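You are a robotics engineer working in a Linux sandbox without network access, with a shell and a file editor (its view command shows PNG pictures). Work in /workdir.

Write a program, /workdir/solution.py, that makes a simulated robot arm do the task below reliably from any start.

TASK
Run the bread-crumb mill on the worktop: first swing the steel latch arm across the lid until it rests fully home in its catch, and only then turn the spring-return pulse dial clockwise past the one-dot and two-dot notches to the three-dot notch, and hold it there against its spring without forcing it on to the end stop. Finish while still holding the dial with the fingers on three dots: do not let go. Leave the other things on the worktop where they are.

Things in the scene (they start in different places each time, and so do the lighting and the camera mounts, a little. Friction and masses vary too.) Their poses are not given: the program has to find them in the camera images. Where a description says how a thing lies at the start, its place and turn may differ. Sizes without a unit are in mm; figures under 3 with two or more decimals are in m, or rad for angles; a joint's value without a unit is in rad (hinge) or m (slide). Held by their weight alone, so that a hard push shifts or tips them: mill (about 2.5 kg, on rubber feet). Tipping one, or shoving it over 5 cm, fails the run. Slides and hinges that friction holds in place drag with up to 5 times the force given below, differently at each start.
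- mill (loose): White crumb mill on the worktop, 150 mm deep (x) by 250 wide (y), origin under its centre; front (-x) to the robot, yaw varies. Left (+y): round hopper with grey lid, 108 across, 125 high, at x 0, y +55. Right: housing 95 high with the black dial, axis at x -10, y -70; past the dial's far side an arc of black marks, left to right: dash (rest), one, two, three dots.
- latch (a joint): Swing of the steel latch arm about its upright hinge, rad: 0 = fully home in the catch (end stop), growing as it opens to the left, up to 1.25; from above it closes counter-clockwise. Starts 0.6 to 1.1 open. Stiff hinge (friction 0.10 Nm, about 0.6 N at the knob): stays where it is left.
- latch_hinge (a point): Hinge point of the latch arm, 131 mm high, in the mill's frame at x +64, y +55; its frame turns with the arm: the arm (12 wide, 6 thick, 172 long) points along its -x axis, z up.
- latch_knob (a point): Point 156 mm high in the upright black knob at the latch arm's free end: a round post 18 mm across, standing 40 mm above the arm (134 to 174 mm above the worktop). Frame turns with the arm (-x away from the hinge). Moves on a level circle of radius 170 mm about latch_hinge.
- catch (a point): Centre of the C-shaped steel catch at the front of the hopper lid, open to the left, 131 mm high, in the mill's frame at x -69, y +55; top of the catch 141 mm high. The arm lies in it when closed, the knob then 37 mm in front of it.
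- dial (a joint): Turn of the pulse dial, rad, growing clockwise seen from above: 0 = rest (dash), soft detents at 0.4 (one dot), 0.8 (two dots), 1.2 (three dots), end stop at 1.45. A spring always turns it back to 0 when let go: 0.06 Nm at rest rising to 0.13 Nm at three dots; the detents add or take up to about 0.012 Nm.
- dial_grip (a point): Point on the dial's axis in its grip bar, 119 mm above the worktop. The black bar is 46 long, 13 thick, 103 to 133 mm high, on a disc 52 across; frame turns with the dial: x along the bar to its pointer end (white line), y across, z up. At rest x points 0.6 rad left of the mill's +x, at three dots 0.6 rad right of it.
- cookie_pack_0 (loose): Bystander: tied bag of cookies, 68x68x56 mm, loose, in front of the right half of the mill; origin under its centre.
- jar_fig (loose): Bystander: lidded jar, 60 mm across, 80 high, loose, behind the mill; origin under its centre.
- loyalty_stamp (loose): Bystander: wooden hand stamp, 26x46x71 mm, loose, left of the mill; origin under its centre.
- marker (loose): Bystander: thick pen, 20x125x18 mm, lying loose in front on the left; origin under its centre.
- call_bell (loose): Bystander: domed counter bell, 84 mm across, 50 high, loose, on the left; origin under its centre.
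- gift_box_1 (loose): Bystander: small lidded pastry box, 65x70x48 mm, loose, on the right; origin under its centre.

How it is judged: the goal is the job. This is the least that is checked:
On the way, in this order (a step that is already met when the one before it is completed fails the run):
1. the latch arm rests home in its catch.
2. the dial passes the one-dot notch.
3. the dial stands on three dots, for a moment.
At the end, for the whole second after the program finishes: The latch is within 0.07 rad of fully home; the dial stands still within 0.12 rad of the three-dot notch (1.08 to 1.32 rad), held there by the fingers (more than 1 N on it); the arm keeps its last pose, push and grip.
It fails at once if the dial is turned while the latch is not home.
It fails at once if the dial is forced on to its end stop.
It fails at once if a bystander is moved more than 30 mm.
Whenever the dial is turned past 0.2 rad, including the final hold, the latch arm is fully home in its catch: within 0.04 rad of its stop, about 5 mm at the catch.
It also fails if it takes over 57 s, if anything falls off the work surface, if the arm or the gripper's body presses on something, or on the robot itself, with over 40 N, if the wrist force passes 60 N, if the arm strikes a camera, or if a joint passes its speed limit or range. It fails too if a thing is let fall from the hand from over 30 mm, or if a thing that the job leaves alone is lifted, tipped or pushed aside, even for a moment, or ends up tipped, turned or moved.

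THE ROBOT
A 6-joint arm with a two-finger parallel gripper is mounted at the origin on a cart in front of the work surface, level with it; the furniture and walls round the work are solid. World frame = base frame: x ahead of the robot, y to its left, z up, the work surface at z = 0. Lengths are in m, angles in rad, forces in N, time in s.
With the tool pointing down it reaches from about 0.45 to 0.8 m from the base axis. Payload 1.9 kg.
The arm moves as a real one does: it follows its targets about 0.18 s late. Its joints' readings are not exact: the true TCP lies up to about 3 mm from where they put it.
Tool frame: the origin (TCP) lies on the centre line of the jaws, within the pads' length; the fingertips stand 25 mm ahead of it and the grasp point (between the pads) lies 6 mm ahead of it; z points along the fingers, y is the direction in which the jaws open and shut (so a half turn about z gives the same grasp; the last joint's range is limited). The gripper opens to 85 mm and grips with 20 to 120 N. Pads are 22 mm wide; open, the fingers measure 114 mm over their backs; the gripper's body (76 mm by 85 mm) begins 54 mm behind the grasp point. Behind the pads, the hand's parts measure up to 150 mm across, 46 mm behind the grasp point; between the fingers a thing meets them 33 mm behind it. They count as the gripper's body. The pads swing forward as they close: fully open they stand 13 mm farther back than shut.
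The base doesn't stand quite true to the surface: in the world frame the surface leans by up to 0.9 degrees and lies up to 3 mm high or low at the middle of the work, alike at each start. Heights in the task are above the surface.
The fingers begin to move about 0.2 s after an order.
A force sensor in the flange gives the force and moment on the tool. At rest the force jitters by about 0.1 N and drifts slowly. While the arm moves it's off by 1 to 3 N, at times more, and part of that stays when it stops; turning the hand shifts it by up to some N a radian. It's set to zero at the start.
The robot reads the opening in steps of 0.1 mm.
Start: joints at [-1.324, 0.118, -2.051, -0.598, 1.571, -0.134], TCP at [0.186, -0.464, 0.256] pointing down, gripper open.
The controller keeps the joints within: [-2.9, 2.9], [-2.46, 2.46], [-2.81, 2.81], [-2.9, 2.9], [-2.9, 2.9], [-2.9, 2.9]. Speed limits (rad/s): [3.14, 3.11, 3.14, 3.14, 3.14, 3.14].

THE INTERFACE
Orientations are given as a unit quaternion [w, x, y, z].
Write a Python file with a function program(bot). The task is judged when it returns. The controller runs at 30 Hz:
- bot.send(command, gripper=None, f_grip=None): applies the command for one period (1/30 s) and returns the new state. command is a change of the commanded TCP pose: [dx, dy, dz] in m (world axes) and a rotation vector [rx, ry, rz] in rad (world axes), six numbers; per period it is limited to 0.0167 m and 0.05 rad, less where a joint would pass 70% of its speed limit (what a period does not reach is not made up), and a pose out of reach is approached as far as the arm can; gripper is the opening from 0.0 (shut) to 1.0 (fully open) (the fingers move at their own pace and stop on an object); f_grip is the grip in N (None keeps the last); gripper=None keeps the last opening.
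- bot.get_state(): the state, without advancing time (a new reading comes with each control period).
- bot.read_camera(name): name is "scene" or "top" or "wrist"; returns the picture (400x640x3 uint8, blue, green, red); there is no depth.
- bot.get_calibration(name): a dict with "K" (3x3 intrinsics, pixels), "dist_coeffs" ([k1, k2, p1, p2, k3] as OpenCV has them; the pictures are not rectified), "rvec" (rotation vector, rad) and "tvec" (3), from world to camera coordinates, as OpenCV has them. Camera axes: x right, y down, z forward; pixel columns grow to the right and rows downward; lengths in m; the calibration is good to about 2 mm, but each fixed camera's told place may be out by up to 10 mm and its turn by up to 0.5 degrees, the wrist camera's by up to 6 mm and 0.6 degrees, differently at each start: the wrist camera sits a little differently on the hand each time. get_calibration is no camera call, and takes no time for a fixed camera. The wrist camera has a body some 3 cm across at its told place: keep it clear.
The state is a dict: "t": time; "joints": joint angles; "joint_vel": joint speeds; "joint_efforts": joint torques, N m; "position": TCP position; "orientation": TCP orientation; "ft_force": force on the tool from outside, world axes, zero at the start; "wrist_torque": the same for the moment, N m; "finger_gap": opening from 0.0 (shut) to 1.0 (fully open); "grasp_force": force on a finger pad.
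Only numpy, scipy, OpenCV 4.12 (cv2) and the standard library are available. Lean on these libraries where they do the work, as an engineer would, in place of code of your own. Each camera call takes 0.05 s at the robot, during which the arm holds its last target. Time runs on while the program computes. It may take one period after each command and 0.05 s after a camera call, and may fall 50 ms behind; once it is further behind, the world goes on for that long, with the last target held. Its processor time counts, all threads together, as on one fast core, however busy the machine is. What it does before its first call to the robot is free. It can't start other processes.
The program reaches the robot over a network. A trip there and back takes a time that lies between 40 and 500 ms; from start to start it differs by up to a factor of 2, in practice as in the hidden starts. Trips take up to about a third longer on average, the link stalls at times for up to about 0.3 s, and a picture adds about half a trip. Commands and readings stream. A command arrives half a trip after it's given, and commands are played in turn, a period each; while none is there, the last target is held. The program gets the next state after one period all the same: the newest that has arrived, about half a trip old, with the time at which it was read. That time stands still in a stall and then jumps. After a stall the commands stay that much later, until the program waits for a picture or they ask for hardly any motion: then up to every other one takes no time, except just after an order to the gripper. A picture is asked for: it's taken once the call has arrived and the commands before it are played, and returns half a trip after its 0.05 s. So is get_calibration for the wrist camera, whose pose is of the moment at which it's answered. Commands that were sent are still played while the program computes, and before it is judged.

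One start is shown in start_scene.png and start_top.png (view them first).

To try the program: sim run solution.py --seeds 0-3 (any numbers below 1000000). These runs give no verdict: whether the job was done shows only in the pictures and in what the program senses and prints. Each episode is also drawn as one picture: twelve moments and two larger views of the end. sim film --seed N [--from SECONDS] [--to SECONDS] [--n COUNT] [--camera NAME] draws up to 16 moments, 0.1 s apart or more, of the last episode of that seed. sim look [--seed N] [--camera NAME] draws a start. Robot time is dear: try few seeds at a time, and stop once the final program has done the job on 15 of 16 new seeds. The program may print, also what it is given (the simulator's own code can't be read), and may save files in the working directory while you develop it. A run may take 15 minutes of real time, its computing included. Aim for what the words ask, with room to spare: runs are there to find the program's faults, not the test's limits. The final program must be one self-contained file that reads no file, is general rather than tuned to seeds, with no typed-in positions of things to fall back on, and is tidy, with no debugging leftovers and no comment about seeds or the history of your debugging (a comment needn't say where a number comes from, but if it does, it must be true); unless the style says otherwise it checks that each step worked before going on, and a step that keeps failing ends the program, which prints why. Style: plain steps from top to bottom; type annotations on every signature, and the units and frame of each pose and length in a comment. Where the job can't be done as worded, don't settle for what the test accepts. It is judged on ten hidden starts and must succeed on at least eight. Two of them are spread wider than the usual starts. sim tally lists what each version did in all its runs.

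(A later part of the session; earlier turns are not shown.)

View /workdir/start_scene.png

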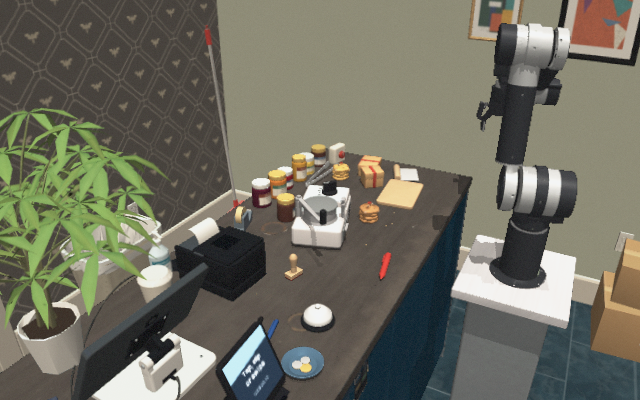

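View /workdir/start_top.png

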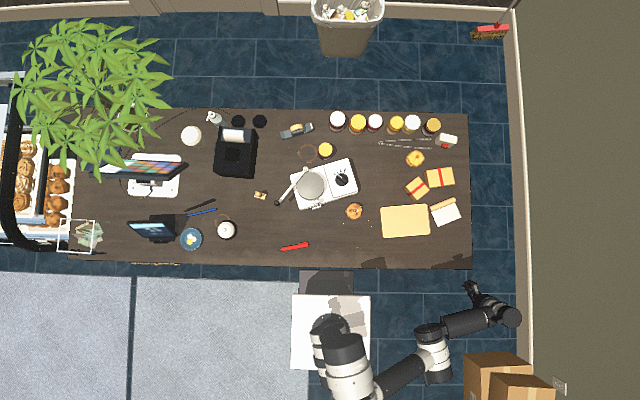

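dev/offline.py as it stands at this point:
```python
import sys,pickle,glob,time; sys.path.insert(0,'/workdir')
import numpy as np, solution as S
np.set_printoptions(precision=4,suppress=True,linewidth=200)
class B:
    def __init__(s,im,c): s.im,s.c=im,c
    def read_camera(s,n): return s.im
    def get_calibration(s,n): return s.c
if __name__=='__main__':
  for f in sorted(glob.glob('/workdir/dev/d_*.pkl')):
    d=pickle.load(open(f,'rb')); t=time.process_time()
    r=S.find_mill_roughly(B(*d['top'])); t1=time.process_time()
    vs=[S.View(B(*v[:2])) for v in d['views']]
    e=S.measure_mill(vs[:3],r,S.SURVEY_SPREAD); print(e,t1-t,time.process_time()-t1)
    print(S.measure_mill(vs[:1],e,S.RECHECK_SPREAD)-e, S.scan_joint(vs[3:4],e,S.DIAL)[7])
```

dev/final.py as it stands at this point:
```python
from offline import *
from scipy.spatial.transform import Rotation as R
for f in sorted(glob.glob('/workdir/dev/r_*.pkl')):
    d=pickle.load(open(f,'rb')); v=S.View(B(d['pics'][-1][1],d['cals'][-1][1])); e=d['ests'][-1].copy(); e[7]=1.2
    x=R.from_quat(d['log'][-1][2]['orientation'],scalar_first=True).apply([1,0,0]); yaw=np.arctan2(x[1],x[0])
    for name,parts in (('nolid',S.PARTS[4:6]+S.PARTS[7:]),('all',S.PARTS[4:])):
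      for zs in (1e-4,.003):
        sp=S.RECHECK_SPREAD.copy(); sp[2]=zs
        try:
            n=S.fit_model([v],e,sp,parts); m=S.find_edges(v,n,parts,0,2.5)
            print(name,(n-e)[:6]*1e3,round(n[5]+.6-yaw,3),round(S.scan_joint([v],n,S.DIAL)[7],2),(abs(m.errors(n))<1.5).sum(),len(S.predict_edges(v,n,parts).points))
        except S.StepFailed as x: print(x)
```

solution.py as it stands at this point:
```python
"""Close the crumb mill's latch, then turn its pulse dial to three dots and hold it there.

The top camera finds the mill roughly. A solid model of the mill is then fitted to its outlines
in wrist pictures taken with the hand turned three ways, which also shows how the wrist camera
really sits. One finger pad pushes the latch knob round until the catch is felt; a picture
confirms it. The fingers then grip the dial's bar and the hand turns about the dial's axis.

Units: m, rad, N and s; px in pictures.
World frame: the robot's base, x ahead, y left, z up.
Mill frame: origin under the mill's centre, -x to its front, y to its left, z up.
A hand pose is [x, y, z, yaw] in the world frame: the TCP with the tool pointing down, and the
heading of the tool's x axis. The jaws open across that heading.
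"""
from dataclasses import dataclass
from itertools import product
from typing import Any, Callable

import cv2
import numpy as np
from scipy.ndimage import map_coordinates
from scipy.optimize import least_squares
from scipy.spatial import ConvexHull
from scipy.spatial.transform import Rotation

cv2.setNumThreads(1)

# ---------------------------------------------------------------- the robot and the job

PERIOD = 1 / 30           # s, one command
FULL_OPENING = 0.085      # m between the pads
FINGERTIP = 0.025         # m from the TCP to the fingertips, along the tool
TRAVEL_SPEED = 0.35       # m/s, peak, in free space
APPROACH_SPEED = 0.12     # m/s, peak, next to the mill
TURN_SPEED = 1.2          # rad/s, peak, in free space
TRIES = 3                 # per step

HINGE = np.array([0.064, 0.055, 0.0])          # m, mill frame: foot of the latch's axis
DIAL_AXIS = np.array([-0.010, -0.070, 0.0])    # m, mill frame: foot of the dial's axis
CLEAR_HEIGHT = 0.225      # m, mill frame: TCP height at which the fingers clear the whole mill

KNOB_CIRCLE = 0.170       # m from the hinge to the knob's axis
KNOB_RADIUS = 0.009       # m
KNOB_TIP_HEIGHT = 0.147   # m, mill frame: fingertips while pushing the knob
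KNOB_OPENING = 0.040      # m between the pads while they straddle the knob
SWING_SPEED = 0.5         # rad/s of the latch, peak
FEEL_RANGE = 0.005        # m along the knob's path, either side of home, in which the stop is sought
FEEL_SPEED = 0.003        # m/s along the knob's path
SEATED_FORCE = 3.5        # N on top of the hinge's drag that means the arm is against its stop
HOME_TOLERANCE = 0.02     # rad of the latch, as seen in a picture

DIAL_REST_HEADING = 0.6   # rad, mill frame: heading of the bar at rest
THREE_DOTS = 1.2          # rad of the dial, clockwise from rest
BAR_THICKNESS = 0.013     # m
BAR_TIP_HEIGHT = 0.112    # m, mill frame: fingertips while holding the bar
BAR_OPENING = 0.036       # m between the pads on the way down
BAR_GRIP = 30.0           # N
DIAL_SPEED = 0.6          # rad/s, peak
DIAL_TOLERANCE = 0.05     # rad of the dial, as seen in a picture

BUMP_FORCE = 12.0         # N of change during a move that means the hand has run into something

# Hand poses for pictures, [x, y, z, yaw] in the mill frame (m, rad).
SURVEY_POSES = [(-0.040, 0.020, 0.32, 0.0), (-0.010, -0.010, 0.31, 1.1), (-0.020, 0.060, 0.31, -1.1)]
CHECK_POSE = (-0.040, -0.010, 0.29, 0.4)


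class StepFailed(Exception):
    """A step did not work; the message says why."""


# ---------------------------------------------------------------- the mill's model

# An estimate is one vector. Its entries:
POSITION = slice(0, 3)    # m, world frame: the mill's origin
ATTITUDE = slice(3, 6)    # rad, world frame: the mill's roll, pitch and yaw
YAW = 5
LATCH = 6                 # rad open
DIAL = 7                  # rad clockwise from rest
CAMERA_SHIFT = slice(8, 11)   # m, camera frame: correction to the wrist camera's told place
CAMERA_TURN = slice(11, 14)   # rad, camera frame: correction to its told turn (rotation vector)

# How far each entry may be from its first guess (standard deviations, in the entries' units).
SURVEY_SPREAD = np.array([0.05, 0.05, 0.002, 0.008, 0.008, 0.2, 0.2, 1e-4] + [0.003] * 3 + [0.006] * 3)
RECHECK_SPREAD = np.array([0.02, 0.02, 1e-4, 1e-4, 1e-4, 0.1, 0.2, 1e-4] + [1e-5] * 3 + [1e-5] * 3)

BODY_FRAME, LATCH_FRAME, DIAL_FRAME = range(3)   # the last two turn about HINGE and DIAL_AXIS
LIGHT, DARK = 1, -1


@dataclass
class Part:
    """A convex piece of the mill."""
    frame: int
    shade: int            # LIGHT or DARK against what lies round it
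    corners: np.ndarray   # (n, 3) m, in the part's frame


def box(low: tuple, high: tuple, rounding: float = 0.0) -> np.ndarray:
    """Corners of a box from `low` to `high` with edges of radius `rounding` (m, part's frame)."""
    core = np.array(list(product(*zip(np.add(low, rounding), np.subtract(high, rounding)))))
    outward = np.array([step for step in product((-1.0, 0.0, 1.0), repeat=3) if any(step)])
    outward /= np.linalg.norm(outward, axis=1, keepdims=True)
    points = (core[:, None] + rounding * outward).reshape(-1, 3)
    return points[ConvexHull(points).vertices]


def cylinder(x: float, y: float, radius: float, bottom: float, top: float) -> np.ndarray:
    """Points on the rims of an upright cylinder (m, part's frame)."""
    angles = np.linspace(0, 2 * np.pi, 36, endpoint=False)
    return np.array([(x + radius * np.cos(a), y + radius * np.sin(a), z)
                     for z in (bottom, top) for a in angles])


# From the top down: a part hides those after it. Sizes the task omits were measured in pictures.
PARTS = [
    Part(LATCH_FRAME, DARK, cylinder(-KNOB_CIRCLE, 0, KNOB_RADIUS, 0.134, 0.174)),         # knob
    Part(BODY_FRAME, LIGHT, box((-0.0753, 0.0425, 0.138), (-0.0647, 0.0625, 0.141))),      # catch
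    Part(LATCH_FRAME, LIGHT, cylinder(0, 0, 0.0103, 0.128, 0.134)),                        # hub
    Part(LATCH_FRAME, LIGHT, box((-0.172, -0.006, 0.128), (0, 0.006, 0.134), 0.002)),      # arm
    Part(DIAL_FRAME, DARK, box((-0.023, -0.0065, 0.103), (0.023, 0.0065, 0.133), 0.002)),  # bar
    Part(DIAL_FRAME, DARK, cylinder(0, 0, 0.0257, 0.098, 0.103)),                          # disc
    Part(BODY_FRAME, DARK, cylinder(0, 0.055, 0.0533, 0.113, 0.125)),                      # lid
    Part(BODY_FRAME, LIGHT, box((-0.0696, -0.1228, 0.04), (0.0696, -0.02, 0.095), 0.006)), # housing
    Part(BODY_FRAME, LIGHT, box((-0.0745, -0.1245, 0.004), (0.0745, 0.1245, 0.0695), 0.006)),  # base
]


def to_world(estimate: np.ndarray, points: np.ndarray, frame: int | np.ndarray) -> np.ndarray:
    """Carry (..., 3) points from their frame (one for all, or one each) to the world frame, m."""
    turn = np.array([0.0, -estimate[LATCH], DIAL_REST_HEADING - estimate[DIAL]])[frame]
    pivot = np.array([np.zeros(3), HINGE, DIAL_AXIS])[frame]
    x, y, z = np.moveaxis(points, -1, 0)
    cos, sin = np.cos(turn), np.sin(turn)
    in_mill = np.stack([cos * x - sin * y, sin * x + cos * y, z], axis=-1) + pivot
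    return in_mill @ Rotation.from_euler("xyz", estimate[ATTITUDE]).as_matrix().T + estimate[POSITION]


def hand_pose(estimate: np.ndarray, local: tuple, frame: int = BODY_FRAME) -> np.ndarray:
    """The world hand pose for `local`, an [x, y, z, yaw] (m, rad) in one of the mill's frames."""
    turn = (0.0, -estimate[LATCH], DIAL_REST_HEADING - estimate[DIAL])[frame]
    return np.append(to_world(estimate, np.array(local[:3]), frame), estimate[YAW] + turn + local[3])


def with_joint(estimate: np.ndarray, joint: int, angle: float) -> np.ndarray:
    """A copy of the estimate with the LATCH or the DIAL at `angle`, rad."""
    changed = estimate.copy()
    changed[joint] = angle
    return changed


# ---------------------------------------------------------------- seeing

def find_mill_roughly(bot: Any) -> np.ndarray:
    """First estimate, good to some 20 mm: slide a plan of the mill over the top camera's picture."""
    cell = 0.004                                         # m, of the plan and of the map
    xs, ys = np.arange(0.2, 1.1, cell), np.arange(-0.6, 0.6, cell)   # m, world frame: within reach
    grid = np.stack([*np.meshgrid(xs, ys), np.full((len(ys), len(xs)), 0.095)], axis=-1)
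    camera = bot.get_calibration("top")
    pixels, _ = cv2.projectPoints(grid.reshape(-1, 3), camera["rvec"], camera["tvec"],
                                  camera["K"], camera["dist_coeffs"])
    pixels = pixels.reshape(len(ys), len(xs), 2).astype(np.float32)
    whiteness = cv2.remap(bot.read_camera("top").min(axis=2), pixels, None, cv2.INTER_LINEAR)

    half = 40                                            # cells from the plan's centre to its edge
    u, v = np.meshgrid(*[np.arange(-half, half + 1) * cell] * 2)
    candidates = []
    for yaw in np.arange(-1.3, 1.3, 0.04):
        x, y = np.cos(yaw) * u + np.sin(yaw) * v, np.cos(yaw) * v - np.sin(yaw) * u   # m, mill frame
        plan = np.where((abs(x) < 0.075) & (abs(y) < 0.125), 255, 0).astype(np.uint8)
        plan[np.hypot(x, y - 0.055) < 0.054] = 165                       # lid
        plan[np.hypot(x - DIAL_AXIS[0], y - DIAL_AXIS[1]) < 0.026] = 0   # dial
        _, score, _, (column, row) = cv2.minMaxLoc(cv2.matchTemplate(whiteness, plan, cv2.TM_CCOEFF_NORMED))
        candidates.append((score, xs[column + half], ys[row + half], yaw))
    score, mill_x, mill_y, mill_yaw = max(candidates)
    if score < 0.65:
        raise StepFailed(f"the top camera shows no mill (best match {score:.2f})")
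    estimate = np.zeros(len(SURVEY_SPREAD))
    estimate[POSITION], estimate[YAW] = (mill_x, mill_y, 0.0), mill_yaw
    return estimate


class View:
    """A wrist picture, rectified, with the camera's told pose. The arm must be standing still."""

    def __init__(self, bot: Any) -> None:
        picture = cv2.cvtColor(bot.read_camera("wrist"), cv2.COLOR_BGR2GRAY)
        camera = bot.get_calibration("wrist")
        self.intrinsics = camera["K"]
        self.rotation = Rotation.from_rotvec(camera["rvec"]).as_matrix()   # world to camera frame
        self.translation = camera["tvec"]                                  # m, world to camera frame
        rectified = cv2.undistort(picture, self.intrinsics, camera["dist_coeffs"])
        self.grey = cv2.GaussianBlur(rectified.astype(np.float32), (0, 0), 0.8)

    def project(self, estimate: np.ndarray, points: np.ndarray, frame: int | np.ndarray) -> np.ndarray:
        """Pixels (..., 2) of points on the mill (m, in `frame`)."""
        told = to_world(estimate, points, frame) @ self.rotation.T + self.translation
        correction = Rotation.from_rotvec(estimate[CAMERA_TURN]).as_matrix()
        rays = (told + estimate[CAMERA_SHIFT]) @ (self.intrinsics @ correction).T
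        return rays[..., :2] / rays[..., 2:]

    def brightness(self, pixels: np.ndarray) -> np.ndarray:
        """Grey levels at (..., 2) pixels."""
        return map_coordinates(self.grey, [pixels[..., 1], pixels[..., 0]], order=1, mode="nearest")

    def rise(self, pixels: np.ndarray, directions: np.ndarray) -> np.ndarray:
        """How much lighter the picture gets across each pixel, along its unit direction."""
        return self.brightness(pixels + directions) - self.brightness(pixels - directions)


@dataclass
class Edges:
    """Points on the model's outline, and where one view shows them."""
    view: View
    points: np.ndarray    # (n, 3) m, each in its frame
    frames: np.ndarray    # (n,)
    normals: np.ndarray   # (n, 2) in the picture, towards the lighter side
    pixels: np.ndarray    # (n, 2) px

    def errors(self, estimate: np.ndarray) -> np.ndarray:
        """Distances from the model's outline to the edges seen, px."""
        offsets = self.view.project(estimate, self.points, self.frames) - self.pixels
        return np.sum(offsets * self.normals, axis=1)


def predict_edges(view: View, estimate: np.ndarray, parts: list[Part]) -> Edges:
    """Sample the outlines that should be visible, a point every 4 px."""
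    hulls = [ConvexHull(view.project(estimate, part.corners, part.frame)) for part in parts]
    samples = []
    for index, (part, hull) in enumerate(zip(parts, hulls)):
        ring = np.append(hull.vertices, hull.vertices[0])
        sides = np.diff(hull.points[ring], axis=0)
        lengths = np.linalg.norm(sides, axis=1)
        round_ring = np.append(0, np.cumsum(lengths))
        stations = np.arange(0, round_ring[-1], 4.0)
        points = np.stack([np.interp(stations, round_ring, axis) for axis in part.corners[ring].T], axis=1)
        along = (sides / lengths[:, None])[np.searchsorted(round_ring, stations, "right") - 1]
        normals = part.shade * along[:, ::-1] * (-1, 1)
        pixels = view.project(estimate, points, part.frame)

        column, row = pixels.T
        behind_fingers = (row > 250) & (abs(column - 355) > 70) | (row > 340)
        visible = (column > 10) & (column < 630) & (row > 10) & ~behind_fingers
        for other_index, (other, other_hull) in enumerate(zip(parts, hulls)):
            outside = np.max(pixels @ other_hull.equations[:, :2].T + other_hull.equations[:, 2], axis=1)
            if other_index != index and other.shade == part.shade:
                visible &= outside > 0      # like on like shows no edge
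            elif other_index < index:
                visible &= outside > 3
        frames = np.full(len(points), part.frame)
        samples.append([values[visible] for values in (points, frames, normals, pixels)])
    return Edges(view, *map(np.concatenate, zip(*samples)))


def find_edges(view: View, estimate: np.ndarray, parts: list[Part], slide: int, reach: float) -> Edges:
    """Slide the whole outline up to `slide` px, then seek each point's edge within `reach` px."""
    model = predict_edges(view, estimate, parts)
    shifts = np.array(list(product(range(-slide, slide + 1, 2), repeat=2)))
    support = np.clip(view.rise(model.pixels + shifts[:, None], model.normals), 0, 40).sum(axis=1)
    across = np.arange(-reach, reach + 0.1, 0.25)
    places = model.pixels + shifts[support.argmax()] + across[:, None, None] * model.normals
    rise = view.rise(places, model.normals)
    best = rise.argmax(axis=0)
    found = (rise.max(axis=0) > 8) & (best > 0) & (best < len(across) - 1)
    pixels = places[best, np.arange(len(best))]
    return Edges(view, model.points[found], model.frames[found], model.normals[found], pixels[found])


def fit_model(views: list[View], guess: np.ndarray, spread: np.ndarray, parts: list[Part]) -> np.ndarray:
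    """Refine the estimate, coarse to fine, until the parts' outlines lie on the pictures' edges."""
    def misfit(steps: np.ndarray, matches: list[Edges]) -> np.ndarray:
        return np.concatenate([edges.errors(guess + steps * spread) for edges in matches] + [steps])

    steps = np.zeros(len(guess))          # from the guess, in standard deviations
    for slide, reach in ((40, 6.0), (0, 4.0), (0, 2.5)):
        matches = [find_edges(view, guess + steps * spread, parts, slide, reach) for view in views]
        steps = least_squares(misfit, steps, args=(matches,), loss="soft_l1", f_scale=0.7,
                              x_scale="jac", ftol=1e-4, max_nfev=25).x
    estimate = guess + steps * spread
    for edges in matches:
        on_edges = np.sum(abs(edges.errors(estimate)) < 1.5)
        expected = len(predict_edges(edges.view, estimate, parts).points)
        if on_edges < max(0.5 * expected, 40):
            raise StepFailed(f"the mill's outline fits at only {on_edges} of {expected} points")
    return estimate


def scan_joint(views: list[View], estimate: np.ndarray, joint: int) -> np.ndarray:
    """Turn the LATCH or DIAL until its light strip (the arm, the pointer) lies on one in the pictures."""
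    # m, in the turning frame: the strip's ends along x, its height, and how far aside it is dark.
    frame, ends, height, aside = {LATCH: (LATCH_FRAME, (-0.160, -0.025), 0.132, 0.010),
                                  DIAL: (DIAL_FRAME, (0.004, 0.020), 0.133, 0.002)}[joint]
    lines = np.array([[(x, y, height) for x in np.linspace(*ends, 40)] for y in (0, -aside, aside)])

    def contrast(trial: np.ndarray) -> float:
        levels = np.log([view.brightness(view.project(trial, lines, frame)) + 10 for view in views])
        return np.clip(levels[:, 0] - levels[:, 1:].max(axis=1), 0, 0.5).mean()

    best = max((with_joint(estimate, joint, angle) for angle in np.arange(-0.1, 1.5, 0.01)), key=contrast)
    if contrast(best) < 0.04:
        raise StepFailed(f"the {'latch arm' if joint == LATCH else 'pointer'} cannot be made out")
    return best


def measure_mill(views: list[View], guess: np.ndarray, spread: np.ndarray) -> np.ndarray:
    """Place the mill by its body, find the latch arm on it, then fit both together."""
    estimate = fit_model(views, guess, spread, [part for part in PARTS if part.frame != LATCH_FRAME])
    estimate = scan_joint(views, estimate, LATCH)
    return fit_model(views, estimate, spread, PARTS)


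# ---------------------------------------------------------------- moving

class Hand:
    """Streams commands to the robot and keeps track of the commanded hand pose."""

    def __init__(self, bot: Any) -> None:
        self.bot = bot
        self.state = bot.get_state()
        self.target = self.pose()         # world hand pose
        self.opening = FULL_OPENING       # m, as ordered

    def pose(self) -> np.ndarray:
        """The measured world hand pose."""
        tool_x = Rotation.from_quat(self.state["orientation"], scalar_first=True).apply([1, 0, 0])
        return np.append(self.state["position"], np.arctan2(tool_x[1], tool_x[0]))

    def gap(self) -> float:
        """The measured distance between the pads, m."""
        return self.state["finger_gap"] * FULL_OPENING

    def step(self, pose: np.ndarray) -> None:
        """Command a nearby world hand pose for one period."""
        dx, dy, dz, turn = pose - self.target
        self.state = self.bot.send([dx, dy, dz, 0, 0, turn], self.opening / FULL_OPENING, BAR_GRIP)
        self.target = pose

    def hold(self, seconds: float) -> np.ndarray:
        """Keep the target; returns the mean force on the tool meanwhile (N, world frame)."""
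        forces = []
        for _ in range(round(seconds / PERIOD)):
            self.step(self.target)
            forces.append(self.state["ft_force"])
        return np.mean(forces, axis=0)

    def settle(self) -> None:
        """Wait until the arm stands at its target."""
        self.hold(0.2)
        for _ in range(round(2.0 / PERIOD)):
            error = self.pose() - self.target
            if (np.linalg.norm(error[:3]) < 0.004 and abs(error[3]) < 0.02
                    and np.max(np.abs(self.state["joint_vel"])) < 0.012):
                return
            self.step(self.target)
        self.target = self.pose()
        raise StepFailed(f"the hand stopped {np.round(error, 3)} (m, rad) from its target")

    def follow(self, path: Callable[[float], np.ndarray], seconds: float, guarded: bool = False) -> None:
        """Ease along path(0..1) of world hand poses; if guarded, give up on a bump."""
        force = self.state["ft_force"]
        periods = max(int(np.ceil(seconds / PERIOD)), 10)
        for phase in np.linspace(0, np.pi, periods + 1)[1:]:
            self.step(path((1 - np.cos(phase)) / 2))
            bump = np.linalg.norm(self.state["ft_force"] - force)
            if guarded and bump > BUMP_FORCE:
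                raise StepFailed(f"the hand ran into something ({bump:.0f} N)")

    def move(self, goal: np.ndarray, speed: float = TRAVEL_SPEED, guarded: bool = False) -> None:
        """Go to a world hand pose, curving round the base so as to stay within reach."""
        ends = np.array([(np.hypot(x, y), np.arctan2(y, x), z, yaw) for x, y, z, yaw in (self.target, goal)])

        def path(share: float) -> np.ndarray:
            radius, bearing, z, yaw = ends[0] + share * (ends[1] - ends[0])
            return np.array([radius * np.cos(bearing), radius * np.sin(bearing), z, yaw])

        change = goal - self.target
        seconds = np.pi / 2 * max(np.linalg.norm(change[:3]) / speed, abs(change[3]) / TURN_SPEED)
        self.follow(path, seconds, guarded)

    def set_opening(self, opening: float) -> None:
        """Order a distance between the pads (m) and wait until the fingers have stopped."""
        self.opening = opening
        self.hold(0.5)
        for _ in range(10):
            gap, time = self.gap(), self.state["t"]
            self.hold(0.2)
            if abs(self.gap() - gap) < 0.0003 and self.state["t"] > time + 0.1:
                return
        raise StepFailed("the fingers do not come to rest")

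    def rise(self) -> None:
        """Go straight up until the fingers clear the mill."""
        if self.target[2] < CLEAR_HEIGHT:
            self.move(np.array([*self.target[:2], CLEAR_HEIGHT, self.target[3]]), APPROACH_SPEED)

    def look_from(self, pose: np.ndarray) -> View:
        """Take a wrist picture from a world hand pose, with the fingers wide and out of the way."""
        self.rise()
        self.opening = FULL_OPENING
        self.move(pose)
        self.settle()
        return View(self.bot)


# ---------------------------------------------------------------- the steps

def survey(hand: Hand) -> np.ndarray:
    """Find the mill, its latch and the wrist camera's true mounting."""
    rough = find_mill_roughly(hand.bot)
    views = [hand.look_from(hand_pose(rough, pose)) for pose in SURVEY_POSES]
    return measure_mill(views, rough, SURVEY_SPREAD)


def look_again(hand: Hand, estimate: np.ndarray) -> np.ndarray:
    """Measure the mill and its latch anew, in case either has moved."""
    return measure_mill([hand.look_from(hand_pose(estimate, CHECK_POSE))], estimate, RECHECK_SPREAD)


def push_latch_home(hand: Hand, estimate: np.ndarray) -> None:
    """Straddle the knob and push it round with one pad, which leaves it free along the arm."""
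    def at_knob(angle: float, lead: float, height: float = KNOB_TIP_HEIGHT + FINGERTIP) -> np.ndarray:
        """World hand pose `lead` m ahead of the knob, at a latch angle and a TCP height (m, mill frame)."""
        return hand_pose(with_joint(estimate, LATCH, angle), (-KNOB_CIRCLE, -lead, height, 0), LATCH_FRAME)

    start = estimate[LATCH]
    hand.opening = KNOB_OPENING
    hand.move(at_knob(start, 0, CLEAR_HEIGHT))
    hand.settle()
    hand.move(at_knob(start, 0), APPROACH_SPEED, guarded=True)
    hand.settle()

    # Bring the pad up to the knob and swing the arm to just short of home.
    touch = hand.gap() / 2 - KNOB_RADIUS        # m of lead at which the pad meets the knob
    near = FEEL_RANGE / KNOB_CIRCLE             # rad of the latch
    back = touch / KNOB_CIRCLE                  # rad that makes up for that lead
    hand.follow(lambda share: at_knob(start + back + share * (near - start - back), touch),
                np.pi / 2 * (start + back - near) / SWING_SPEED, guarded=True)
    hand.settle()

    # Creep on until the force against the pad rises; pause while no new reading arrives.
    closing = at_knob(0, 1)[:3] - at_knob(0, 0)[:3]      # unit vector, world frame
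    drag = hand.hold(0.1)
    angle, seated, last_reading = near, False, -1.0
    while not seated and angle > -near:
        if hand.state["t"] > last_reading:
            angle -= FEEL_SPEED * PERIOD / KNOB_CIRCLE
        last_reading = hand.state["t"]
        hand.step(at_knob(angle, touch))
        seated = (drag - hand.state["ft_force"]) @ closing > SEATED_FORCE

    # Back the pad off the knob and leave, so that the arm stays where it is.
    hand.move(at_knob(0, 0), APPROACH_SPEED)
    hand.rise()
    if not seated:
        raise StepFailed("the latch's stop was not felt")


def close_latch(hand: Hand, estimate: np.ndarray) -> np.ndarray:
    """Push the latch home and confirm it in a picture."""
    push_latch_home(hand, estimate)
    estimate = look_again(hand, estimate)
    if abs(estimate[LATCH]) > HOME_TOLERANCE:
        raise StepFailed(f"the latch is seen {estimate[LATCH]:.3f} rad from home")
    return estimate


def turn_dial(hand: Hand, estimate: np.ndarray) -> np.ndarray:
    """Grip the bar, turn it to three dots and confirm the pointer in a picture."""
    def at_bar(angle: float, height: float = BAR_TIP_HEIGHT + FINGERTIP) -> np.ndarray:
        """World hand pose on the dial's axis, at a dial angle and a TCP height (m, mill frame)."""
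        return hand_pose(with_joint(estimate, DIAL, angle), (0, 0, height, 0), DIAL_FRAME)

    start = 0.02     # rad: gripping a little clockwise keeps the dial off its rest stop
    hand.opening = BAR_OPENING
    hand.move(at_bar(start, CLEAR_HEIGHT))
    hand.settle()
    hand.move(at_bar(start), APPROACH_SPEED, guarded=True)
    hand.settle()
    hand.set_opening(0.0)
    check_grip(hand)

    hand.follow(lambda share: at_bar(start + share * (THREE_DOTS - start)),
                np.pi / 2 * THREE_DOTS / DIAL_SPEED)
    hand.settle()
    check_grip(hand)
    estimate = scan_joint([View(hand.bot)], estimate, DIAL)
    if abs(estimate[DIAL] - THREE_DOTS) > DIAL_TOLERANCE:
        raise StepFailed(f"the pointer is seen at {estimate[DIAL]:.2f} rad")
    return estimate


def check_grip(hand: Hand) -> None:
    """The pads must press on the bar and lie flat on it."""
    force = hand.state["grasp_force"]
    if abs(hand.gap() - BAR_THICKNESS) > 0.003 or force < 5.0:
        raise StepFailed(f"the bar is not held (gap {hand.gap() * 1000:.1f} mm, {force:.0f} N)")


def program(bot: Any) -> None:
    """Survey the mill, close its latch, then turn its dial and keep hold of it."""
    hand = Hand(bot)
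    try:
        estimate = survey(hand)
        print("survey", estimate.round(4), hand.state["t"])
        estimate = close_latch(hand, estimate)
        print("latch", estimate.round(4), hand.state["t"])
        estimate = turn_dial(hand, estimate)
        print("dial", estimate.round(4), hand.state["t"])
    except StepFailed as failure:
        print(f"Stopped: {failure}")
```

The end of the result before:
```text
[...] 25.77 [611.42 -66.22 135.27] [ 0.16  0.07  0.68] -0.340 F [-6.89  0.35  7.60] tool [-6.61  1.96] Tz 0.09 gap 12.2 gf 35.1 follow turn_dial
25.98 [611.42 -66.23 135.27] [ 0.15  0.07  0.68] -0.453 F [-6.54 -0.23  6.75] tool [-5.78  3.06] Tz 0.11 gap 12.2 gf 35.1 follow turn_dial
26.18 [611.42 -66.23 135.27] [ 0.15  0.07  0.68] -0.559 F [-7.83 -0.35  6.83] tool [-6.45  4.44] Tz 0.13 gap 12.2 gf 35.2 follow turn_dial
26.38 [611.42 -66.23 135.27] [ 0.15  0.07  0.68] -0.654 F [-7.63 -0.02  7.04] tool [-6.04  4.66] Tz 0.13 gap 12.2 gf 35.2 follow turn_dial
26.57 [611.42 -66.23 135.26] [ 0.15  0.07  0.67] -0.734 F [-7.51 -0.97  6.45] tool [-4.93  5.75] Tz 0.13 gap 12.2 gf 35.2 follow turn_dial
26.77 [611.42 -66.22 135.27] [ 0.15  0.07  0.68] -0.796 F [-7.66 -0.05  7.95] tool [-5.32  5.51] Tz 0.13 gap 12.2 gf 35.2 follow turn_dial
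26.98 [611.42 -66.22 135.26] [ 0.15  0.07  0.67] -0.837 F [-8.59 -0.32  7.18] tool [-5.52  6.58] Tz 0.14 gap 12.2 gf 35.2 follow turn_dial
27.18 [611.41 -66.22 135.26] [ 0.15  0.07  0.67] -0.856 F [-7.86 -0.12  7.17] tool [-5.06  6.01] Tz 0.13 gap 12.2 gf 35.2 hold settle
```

```bash
cd /workdir; python3 - <<'E'
s=open('solution.py').read()
def rep(a,b):
    global s
    assert s.count(a)==1,a
    s=s.replace(a,b)
def between(a,b,new):
    global s
    i=s.index(a); j=s.index(b,i) if b else len(s)
    s=s[:i]+new+s[j:]
rep("APPROACH_SPEED = 0.12 ","APPROACH_SPEED = 0.09 ")
rep("TRIES = 3 ","FINGER_SPEED = 0.03       # m/s of the opening, when closing on or leaving the bar\nTRIES = 3 ")
rep("FEEL_SPEED = 0.003 ","FEEL_SPEED = 0.002 ")
between("SEATED_FORCE =","HOME_TOL","""SEATED_FORCE = 2.2        # N of pad reading that means the stop, above the stiffest hinge's drag
SEATED_RISE = 0.7         # N by which that reading must also exceed the drag felt
""")
rep("DIAL_TOLERANCE = 0.05     # rad of the dial, as seen in a picture","DIAL_TOLERANCE = 0.04     # rad of the dial")
rep("CHECK_POSE = (-0.040, -0.010, 0.29, 0.4)","CHECK_POSE = (-0.035, -0.010, 0.30, 0.4)\nRETRY_TURN = -0.35        # rad more yaw with each new try, which moves the hand's shadow")
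rep("from typing import Any, Callable","from typing import Any, Callable, TypeVar")
rep("""0.1245, 0.0695), 0.006)),  # base
]
""","""0.1245, 0.0695), 0.006)),  # base
]
PARTS_BUT_LATCH = [part for part in PARTS if part.frame != LATCH_FRAME]
""")
between("def scan_joint","# ---------------------------------------------------------------- moving",'''def find_latch(views: list[View], estimate: np.ndarray) -> np.ndarray:
    """Swing the model's latch until its arm lies on a strip that is lighter than both its sides."""
    # m, latch frame: a line along the arm and one 10 mm to either side of it.
    lines = np.array([[(x, y, 0.132) for x in np.linspace(-0.160, -0.025, 60)] for y in (0, -0.01, 0.01)])

    def contrast(trial: np.ndarray) -> float:
        levels = np.log([view.brightness(view.project(trial, lines, LATCH_FRAME)) + 10 for view in views])
        return np.clip(levels[:, 0] - levels[:, 1:].max(axis=1), 0, 0.4).mean()

    best = max((with_joint(estimate, LATCH, angle) for angle in np.arange(0, 1.26, 0.01)), key=contrast)
    if contrast(best) < 0.03:
        raise StepFailed("the latch arm cannot be made out")
    return best


def measure_mill(views: list[View], guess: np.ndarray, spread: np.ndarray) -> np.ndarray:
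    """Place the mill by its body, find the latch arm on it, then fit both together."""
    estimate = fit_model(views, guess, spread, PARTS_BUT_LATCH)
    estimate = find_latch(views, estimate)
    return fit_model(views, estimate, spread, PARTS)


''')
between("    def hold(","    def settle",'''    def hold(self, seconds: float) -> None:
        """Keep the target for a while."""
        for _ in range(round(seconds / PERIOD)):
            self.step(self.target)

''')
between("    def set_opening","        for _ in range(10)",'''    def set_opening(self, opening: float) -> None:
        """Move the pads gently to a distance apart (m) and wait until they have stopped."""
        periods = int(abs(opening - self.opening) / FINGER_SPEED / PERIOD) + 2
        for order in np.linspace(self.opening, opening, periods):
            self.opening = order
            self.step(self.target)
        self.hold(0.3)
''')
between("def survey(",None,'''Result = TypeVar("Result")


def keep_trying(name: str, step: Callable[[int], Result]) -> Result:
    """Call step(0), step(1), ... until one works; fail after TRIES of them."""
    for attempt in range(TRIES):
        try:
            return step(attempt)
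        except StepFailed as failure:
            print(f"{name}, try {attempt + 1}: {failure}")
    raise StepFailed(f"{name} failed {TRIES} times")


def survey(hand: Hand, attempt: int) -> np.ndarray:
    """Find the mill, its latch and the wrist camera's true mounting."""
    if attempt > 0:
        hand.move(hand.start)             # out of the top camera's way
        hand.settle()
    rough = find_mill_roughly(hand.bot)
    turn = np.array([0, 0, 0, attempt * RETRY_TURN])
    views = [hand.look_from(hand_pose(rough, pose) + turn) for pose in SURVEY_POSES]
    return measure_mill(views, rough, SURVEY_SPREAD)


def look_again(hand: Hand, estimate: np.ndarray) -> None:
    """Update the estimate in place from a new picture, in case the mill or its latch has moved."""
    def look(attempt: int) -> np.ndarray:
        view = hand.look_from(hand_pose(estimate, CHECK_POSE) + (0, 0, 0, attempt * RETRY_TURN))
        return measure_mill([view], estimate, RECHECK_SPREAD)

    estimate[:] = keep_trying("Looking at the mill", look)


def check_latch(estimate: np.ndarray) -> None:
    """The latch must have been seen at home."""
    if abs(estimate[LATCH]) > HOME_TOLERANCE:
        raise StepFailed(f"the latch is seen {estimate[LATCH]:.3f} rad from home")


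def check_grip(hand: Hand) -> None:
    """The pads must press on the bar and lie flat on it."""
    force = hand.state["grasp_force"]
    if abs(hand.gap() - BAR_THICKNESS) > 0.002 or force < 5.0:
        raise StepFailed(f"the bar is not held (gap {hand.gap() * 1000:.1f} mm, {force:.0f} N)")


def push_latch(hand: Hand, estimate: np.ndarray) -> None:
    """Straddle the knob and push it round with one pad, which leaves it free along the arm."""
    def at_knob(angle: float, lead: float, height: float = KNOB_TIP_HEIGHT + FINGERTIP) -> np.ndarray:
        """World hand pose `lead` m ahead of the knob, at a latch angle and a TCP height (m, mill frame)."""
        return hand_pose(with_joint(estimate, LATCH, angle), (-KNOB_CIRCLE, -lead, height, 0), LATCH_FRAME)

    start = estimate[LATCH]
    hand.opening = KNOB_OPENING
    hand.move(at_knob(start, 0, CLEAR_HEIGHT))
    hand.settle()
    hand.move(at_knob(start, 0), APPROACH_SPEED, guarded=True)
    hand.settle()

    # Bring the pad up to the knob and swing the arm to just short of home.
    touch = hand.gap() / 2 - KNOB_RADIUS        # m of lead at which the pad meets the knob
    near = FEEL_RANGE / KNOB_CIRCLE             # rad of the latch
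    hand.move(at_knob(max(start, near), touch), APPROACH_SPEED / 3, guarded=True)
    if start > near:
        hand.follow(lambda share: at_knob(start + share * (near - start), touch),
                    np.pi / 2 * (start - near) / SWING_SPEED, guarded=True)
    hand.settle()

    # Creep on until the pad feels the stop; pause while no new reading arrives.
    seated = max(SEATED_FORCE, hand.state["grasp_force"] + SEATED_RISE)
    angle, last_reading = near, -1.0
    while hand.state["grasp_force"] < seated and angle > -near:
        if hand.state["t"] > last_reading:
            angle -= FEEL_SPEED * PERIOD / KNOB_CIRCLE
        last_reading = hand.state["t"]
        hand.step(at_knob(angle, touch))

    # Back the pad off the knob, so that the arm stays where it is when the hand leaves.
    hand.move(at_knob(0, 0), APPROACH_SPEED / 2)


def close_latch(hand: Hand, estimate: np.ndarray) -> None:
    """Push the latch home and confirm it in a picture, which also updates the estimate."""
    try:
        push_latch(hand, estimate)
    finally:
        look_again(hand, estimate)
    check_latch(estimate)


def turn_dial(hand: Hand, estimate: np.ndarray, attempt: int) -> None:
    """Grip the bar from above and turn it to three dots."""
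    def at_bar(angle: float, height: float = BAR_TIP_HEIGHT + FINGERTIP) -> np.ndarray:
        """World hand pose on the dial's axis, at a dial angle and a TCP height (m, mill frame)."""
        return hand_pose(with_joint(estimate, DIAL, angle), (0, 0, height, 0), DIAL_FRAME)

    if attempt > 0:
        hand.set_opening(BAR_OPENING)
        look_again(hand, estimate)
    check_latch(estimate)

    start = 0.02     # rad: gripping a little clockwise keeps the dial off its rest stop
    hand.opening = BAR_OPENING
    hand.move(at_bar(start, CLEAR_HEIGHT))
    hand.settle()
    hand.move(at_bar(start), APPROACH_SPEED, guarded=True)
    hand.settle()
    hand.set_opening(0.0)
    check_grip(hand)

    hand.follow(lambda share: at_bar(start + share * (THREE_DOTS - start)),
                np.pi / 2 * THREE_DOTS / DIAL_SPEED)
    hand.settle()
    check_grip(hand)


def confirm_dial(hand: Hand, estimate: np.ndarray) -> float:
    """The dial's angle (rad), from the hand's heading and the mill's as now seen; trims it if it is off."""
    check_grip(hand)
    seen = fit_model([View(hand.bot)], with_joint(estimate, DIAL, THREE_DOTS), RECHECK_SPREAD, PARTS_BUT_LATCH)
    angle = seen[YAW] + DIAL_REST_HEADING - hand.pose()[3]
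    if abs(angle - THREE_DOTS) > DIAL_TOLERANCE:
        hand.move(hand.target + (0, 0, 0, np.clip(angle - THREE_DOTS, -0.06, 0.06)))
        hand.settle()
        raise StepFailed(f"the dial stood at {angle:.2f} rad")
    return angle


def program(bot: Any) -> None:
    """Survey the mill, close its latch, then turn its dial and keep hold of it."""
    hand = Hand(bot)
    try:
        estimate = keep_trying("Finding the mill", lambda attempt: survey(hand, attempt))
        keep_trying("Closing the latch", lambda _: close_latch(hand, estimate))
        keep_trying("Turning the dial", lambda attempt: turn_dial(hand, estimate, attempt))
        angle = keep_trying("Confirming the dial", lambda _: confirm_dial(hand, estimate))
    except StepFailed as failure:
        print(f"Stopped: {failure}.")
        return
    print(f"Done: latch {estimate[LATCH]:.3f} rad from home, dial held at {angle:.3f} rad.")
''')
rep("""        self.target = self.pose()         # world hand pose
""","""        self.start = self.pose()          # world hand pose
        self.target = self.start          # world hand pose, as commanded
""")
open('solution.py','w').write(s)
E
cat > dev/summ.py <<'E'
import pickle,sys,glob,numpy as np,cv2
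from offline import S,B
ims=[]
for f in sorted(glob.glob('/workdir/dev/r_*.pkl'))[-int(sys.argv[1]):]:
    d=pickle.load(open(f,'rb')); L=d['log']; e=d['ests']
    cr=[s for c,g,s,n in L if n[0]=='push_latch']; pl=[s for c,g,s,n in L if 'push_latch' in n]
    i0=next(i for i,l in enumerate(L) if l[3][0]=='set_opening'); F=np.array([l[2]['ft_force'] for l in L[i0:]])-L[i0][2]['ft_force']
    W=[S.View(B(p[1],c[1])) for p,c in zip(d['pics'][1:],d['cals'][1:])]
    q=[]
    for v,ee,P in [(v,e[0],S.PARTS) for v in W[:3]]+[(W[3],e[1],S.PARTS)]:
        m=S.find_edges(v,ee,P,0,2.5); q.append((abs(m.errors(ee))<1.5).sum()/len(S.predict_edges(v,ee,P).points))
    def con(vs,ee,a):
        lines = np.array([[(x, y, 0.132) for x in np.linspace(-0.160, -0.025, 60)] for y in (0, -0.01, 0.01)])
        lv=np.log([v.brightness(v.project(S.with_joint(ee,6,a),lines,1))+10 for v in vs]); return np.clip(lv[:,0]-lv[:,1:].max(1),0,.4).mean()
    A=np.arange(0,1.26,.01); cs=[]
    for vs,ee in((W[:3],e[0]),(W[3:4],e[1])):
        c=np.array([con(vs,ee,a) for a in A]); cs+=[c.max(),c[abs(A-ee[6])>.1].max()]
    print(f[-11:-4],f"creep {len(cr)*.002/30*1e3:.1f}mm drag {cr[0]['grasp_force'] if cr else -1:.1f} peak {max(s['grasp_force'] for s in pl):.1f} shift",((e[-1]-e[0])[[0,1,5]]*1e3).round(1),'dialF',abs(F).max(0).round(1),f"gap {L[-1][2]['finger_gap']*85:.1f} gf {L[-1][2]['grasp_force']:.0f} fit",np.round(q,2),'con',np.round(cs,2))
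    ims.append(np.hstack([d['pics'][-2][1][0:280,150:350+30],d['pics'][-1][1][100:380,230:470]]))
while len(ims)%4: ims.append(ims[0]*0)
cv2.imwrite('/workdir/dev/m.png',np.vstack([np.hstack(ims[i:i+4]) for i in range(0,len(ims),4)]))
E
cat solution.py dev/wrap.txt > dev/t.py; sim run dev/t.py --seeds 3-6; python3 dev/summ.py 4
```

View /workdir/dev/m.png

```text
seed 3: ran (30.57 s, 1.05 s of it while the program computed)
  peaks (forces smoothed over 0.04 s; joint_speed as a share of its limit): {'wrist_N': 12.57, 'joint_speed': 0.4}
  printed:
      est [ 0.6027  0.0097 -0.0009  0.0174 -0.0048 -0.0854  0.6486  0.    ] [ 0.0002 -0.0023  0.0015 -0.0078 -0.0021 -0.0078]
      est [ 0.6028  0.0091 -0.001   0.0174 -0.0048 -0.0856  0.0007  0.    ] [ 0.0002 -0.0023  0.0015 -0.0078 -0.0021 -0.0078]
    Done: latch 0.001 rad from home, dial held at 1.197 rad.
    /workdir/dev/r_1799214974_0.0581.pkl
seed 4: ran (31.92 s, 1.02 s of it while the program computed)
  peaks (forces smoothed over 0.04 s; joint_speed as a share of its limit): {'wrist_N': 8.39, 'joint_speed': 0.42}
  printed:
      est [ 0.6063  0.078  -0.002   0.0184 -0.0047 -0.3091  0.9047 -0.    ] [-0.0012 -0.0053  0.0066 -0.0099  0.0036 -0.0128]
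      est [ 0.6063  0.0774 -0.002   0.0184 -0.0047 -0.3092 -0.0001 -0.    ] [-0.0012 -0.0053  0.0066 -0.0099  0.0036 -0.0128]
    Done: latch -0.000 rad from home, dial held at 1.200 rad.
    /workdir/dev/r_1799214979_0.0661.pkl
seed 5: ran (30.74 s, 1.08 s of it while the program computed)
  peaks (forces smoothed over 0.04 s; joint_speed as a share of its limit): {'wrist_N': 15.28, 'joint_speed': 0.4}
  printed:
      est [ 0.529   0.0586 -0.0017  0.0136 -0.009   0.3029  0.6787 -0.    ] [ 0.0001 -0.0069  0.0042 -0.0056  0.0044 -0.0023]
      est [ 0.5292  0.0579 -0.0018  0.0136 -0.009   0.3011 -0.0009 -0.    ] [ 0.0001 -0.0069  0.0042 -0.0056  0.0044 -0.0023]
    Done: latch -0.001 rad from home, dial held at 1.199 rad.
    /workdir/dev/r_1799214977_0.0636.pkl
seed 6: ran (31.63 s, 0.99 s of it while the program computed)
  peaks (forces smoothed over 0.04 s; joint_speed as a share of its limit): {'wrist_N': 8.34, 'joint_speed': 0.43}
  printed:
      est [ 0.501   0.0866 -0.0003  0.017  -0.0087  0.0206  0.7065 -0.    ] [ 0.001  -0.0017  0.0002 -0.0092  0.0014 -0.0114]
      est [ 0.5011  0.086  -0.0003  0.017  -0.0087  0.0205  0.0009 -0.    ] [ 0.001  -0.0017  0.0002 -0.0092  0.0014 -0.0114]
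    Done: latch 0.001 rad from home, dial held at 1.198 rad.
    /workdir/dev/r_1799214978_0.0295.pkl
seed 3 drawn, picture: /workdir/pics/film_10_3.png
seed 4 drawn, picture: /workdir/pics/film_10_4.png
seed 5 drawn, picture: /workdir/pics/film_10_5.png
seed 6 drawn, picture: /workdir/pics/film_10_6.png
4 run
_0.0581 creep 6.0mm drag 0.5 peak 3.0 shift [0. 0. 0.] dialF [8.1 5.9 9.8] gap 12.4 gf 30 fit [0.78 0.79 0.7  0.96] con [0.26 0.26 0.19 0.04]
_0.0636 creep 6.0mm drag 0.9 peak 3.1 shift [0. 0. 0.] dialF [10.4  5.7 12.1] gap 12.4 gf 29 fit [0.83 0.82 0.74 0.96] con [0.3  0.3  0.32 0.06]
_0.0295 creep 6.7mm drag 0.5 peak 3.7 shift [0. 0. 0.] dialF [4.6 4.2 6.6] gap 12.4 gf 30 fit [0.84 0.82 0.76 0.99] con [0.25 0.25 0.31 0.05]
_0.0661 creep 6.2mm drag 1.5 peak 2.8 shift [0. 0. 0.] dialF [8.9 3.2 6.1] gap 12.4 gf 30 fit [0.79 0.81 0.72 0.98] con [0.2  0.2  0.32 0.06]
```

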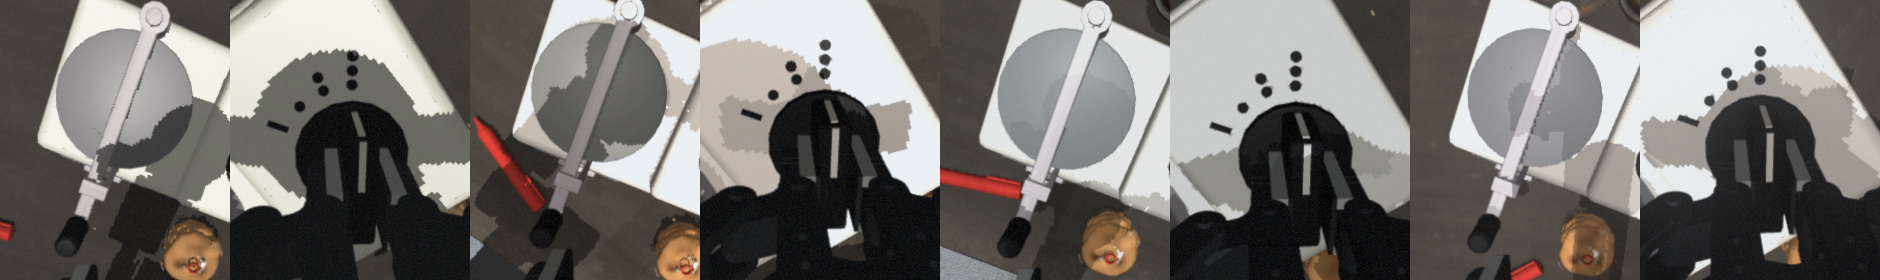

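```bash
cd /workdir; sed -i 's/ests.append(e)/ests.append(e.copy())/' dev/wrap.txt
cat solution.py - > dev/reach.py <<'E'

def program(bot):
    h=Hand(bot)
    for p in [(.45,.05,.3,0),(.40,.05,.172,0),(.36,.05,.172,0),(.33,.05,.172,-.5),(.30,.05,.172,.4),(.45,0,.32,0),(.78,0,.32,1.1),(.83,0,.32,1.1)]:
        try: h.move(np.array(p)); h.settle()
        except StepFailed as e: print(e)
        print(p,h.pose().round(4),h.state['joints'].round(2),h.state['ft_force'].round(1))
E
sim run dev/reach.py --seeds 3
cat > dev/stress.py <<'E'
from offline import *
import cv2
rng=np.random.default_rng(0)
for f in sorted(glob.glob('/workdir/dev/r_*.pkl')):
    d=pickle.load(open(f,'rb')); pc=[(p[1],c[1]) for p,c in zip(d['pics'],d['cals'])]
    r=S.find_mill_roughly(B(*pc[0])); W=[S.View(B(*x)) for x in pc[1:]]
    e0=S.measure_mill(W[:3],r,S.SURVEY_SPREAD); out=[]
    q=[(abs(S.find_edges(v,e0,S.PARTS,0,2.5).errors(e0))<1.5).sum()/len(S.predict_edges(v,e0,S.PARTS).points) for v in W[:3]]
    print('rough err',((r-e0)[[0,1,5]]*1e3).round(0),np.round(q,2))
    for k in range(10):
        g=rng.uniform(.55,1.3); W=[S.View(B(np.clip(im*g+rng.normal(0,3,im.shape),0,255).astype(np.uint8),c)) for im,c in pc[1:]]
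        r2=np.zeros(14); a=rng.uniform(0,6.3); r2[[0,1,5]]=e0[[0,1,5]]+[.028*np.cos(a),.028*np.sin(a),rng.choice([-.07,.07])]
        try:
            e=S.measure_mill(W[:3],r2,S.SURVEY_SPREAD); e2=S.measure_mill(W[3:4],e,S.RECHECK_SPREAD)
            e3=S.fit_model(W[4:],S.with_joint(e2,7,1.2),S.RECHECK_SPREAD,S.PARTS_BUT_LATCH)
            out.append(np.r_[(e-e0)[[0,1,2,5,6]],e2[6],e3[5]-e0[5]])
        except S.StepFailed as x: print('  ',round(g,2),x)
    print('   max dev',(abs(np.array(out)).max(0)*1e3).round(1))
E
cd dev; OMP_NUM_THREADS=1 python3 stress.py
```

```text
seed 3: ran (15.42 s)
  peaks (forces smoothed over 0.04 s; joint_speed as a share of its limit): {'wrist_N': 1.22, 'joint_speed': 0.61}
  printed:
    (0.45, 0.05, 0.3, 0) [ 0.4503  0.049   0.3006 -0.0015] [-0.04 -0.08 -2.08 -0.43  1.57 -0.04] [-0.8 -0.7 -0.8]
    (0.4, 0.05, 0.172, 0) [0.4001 0.0504 0.1731 0.0009] [-0.04  0.09 -2.5  -1.02  1.57 -0.04] [-1.1  0.3 -0.8]
    (0.36, 0.05, 0.172, 0) [ 3.604e-01  4.980e-02  1.722e-01 -1.000e-04] [-0.05 -0.01 -2.62 -1.04  1.57 -0.05] [-1.3  0.1 -1. ]
    (0.33, 0.05, 0.172, -0.5) [ 0.3303  0.0498  0.1727 -0.499 ] [-0.05 -0.11 -2.7  -1.02  1.57  0.45] [-0.6  0.3 -0.1]
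    (0.3, 0.05, 0.172, 0.4) [0.3001 0.0498 0.1725 0.3989] [-0.06 -0.22 -2.77 -0.98  1.57 -0.46] [-1.1 -0.3 -0.7]
    (0.45, 0, 0.32, 0) [0.4494 0.     0.3202 0.001 ] [-0.15 -0.12 -2.04 -0.35  1.57 -0.15] [-1.9 -0.3 -0.6]
    (0.78, 0, 0.32, 1.1) [ 7.7990e-01 -1.0000e-03  3.2110e-01  1.0984e+00] [-0.09  0.88 -0.6   0.09  1.57 -1.19] [-2.1 -1.1 -1.2]
    the hand stopped [-0.018 -0.     0.001 -0.   ] (m, rad) from its target
    (0.83, 0, 0.32, 1.1) [ 8.116e-01 -5.000e-04  3.207e-01  1.100e+00] [-0.08  1.16 -0.    0.4   1.57 -1.18] [-2.  -0.9 -1.1]
seed 3 drawn, picture: /workdir/pics/film_11_3.png
1 run
rough err [-13.  13.  15.] [0.96 0.95 0.93]
   max dev [0.  0.  0.1 0.7 0.2 0.8 5.3]
rough err [-1.  2. 18.] [0.95 0.94 0.85]
   max dev [0.2 0.1 0.4 6.3 0.8 3.1 5.2]
rough err [ -7. -10.  25.] [0.96 0.92 0.82]
   max dev [0.  0.  0.  2.3 0.3 1.1 2.8]
rough err [-9. -3. -3.] [0.98 0.98 0.94]
   max dev [0.  0.1 0.  0.8 1.  1.1 0.5]
rough err [-5. -7. 39.] [0.99 0.99 0.91]
   max dev [0.  0.  0.  1.2 0.1 0.9 1.4]
rough err [-14.   2.   9.] [0.96 0.98 0.89]
   max dev [0.1 0.  0.1 2.1 0.3 0.2 1.5]
```

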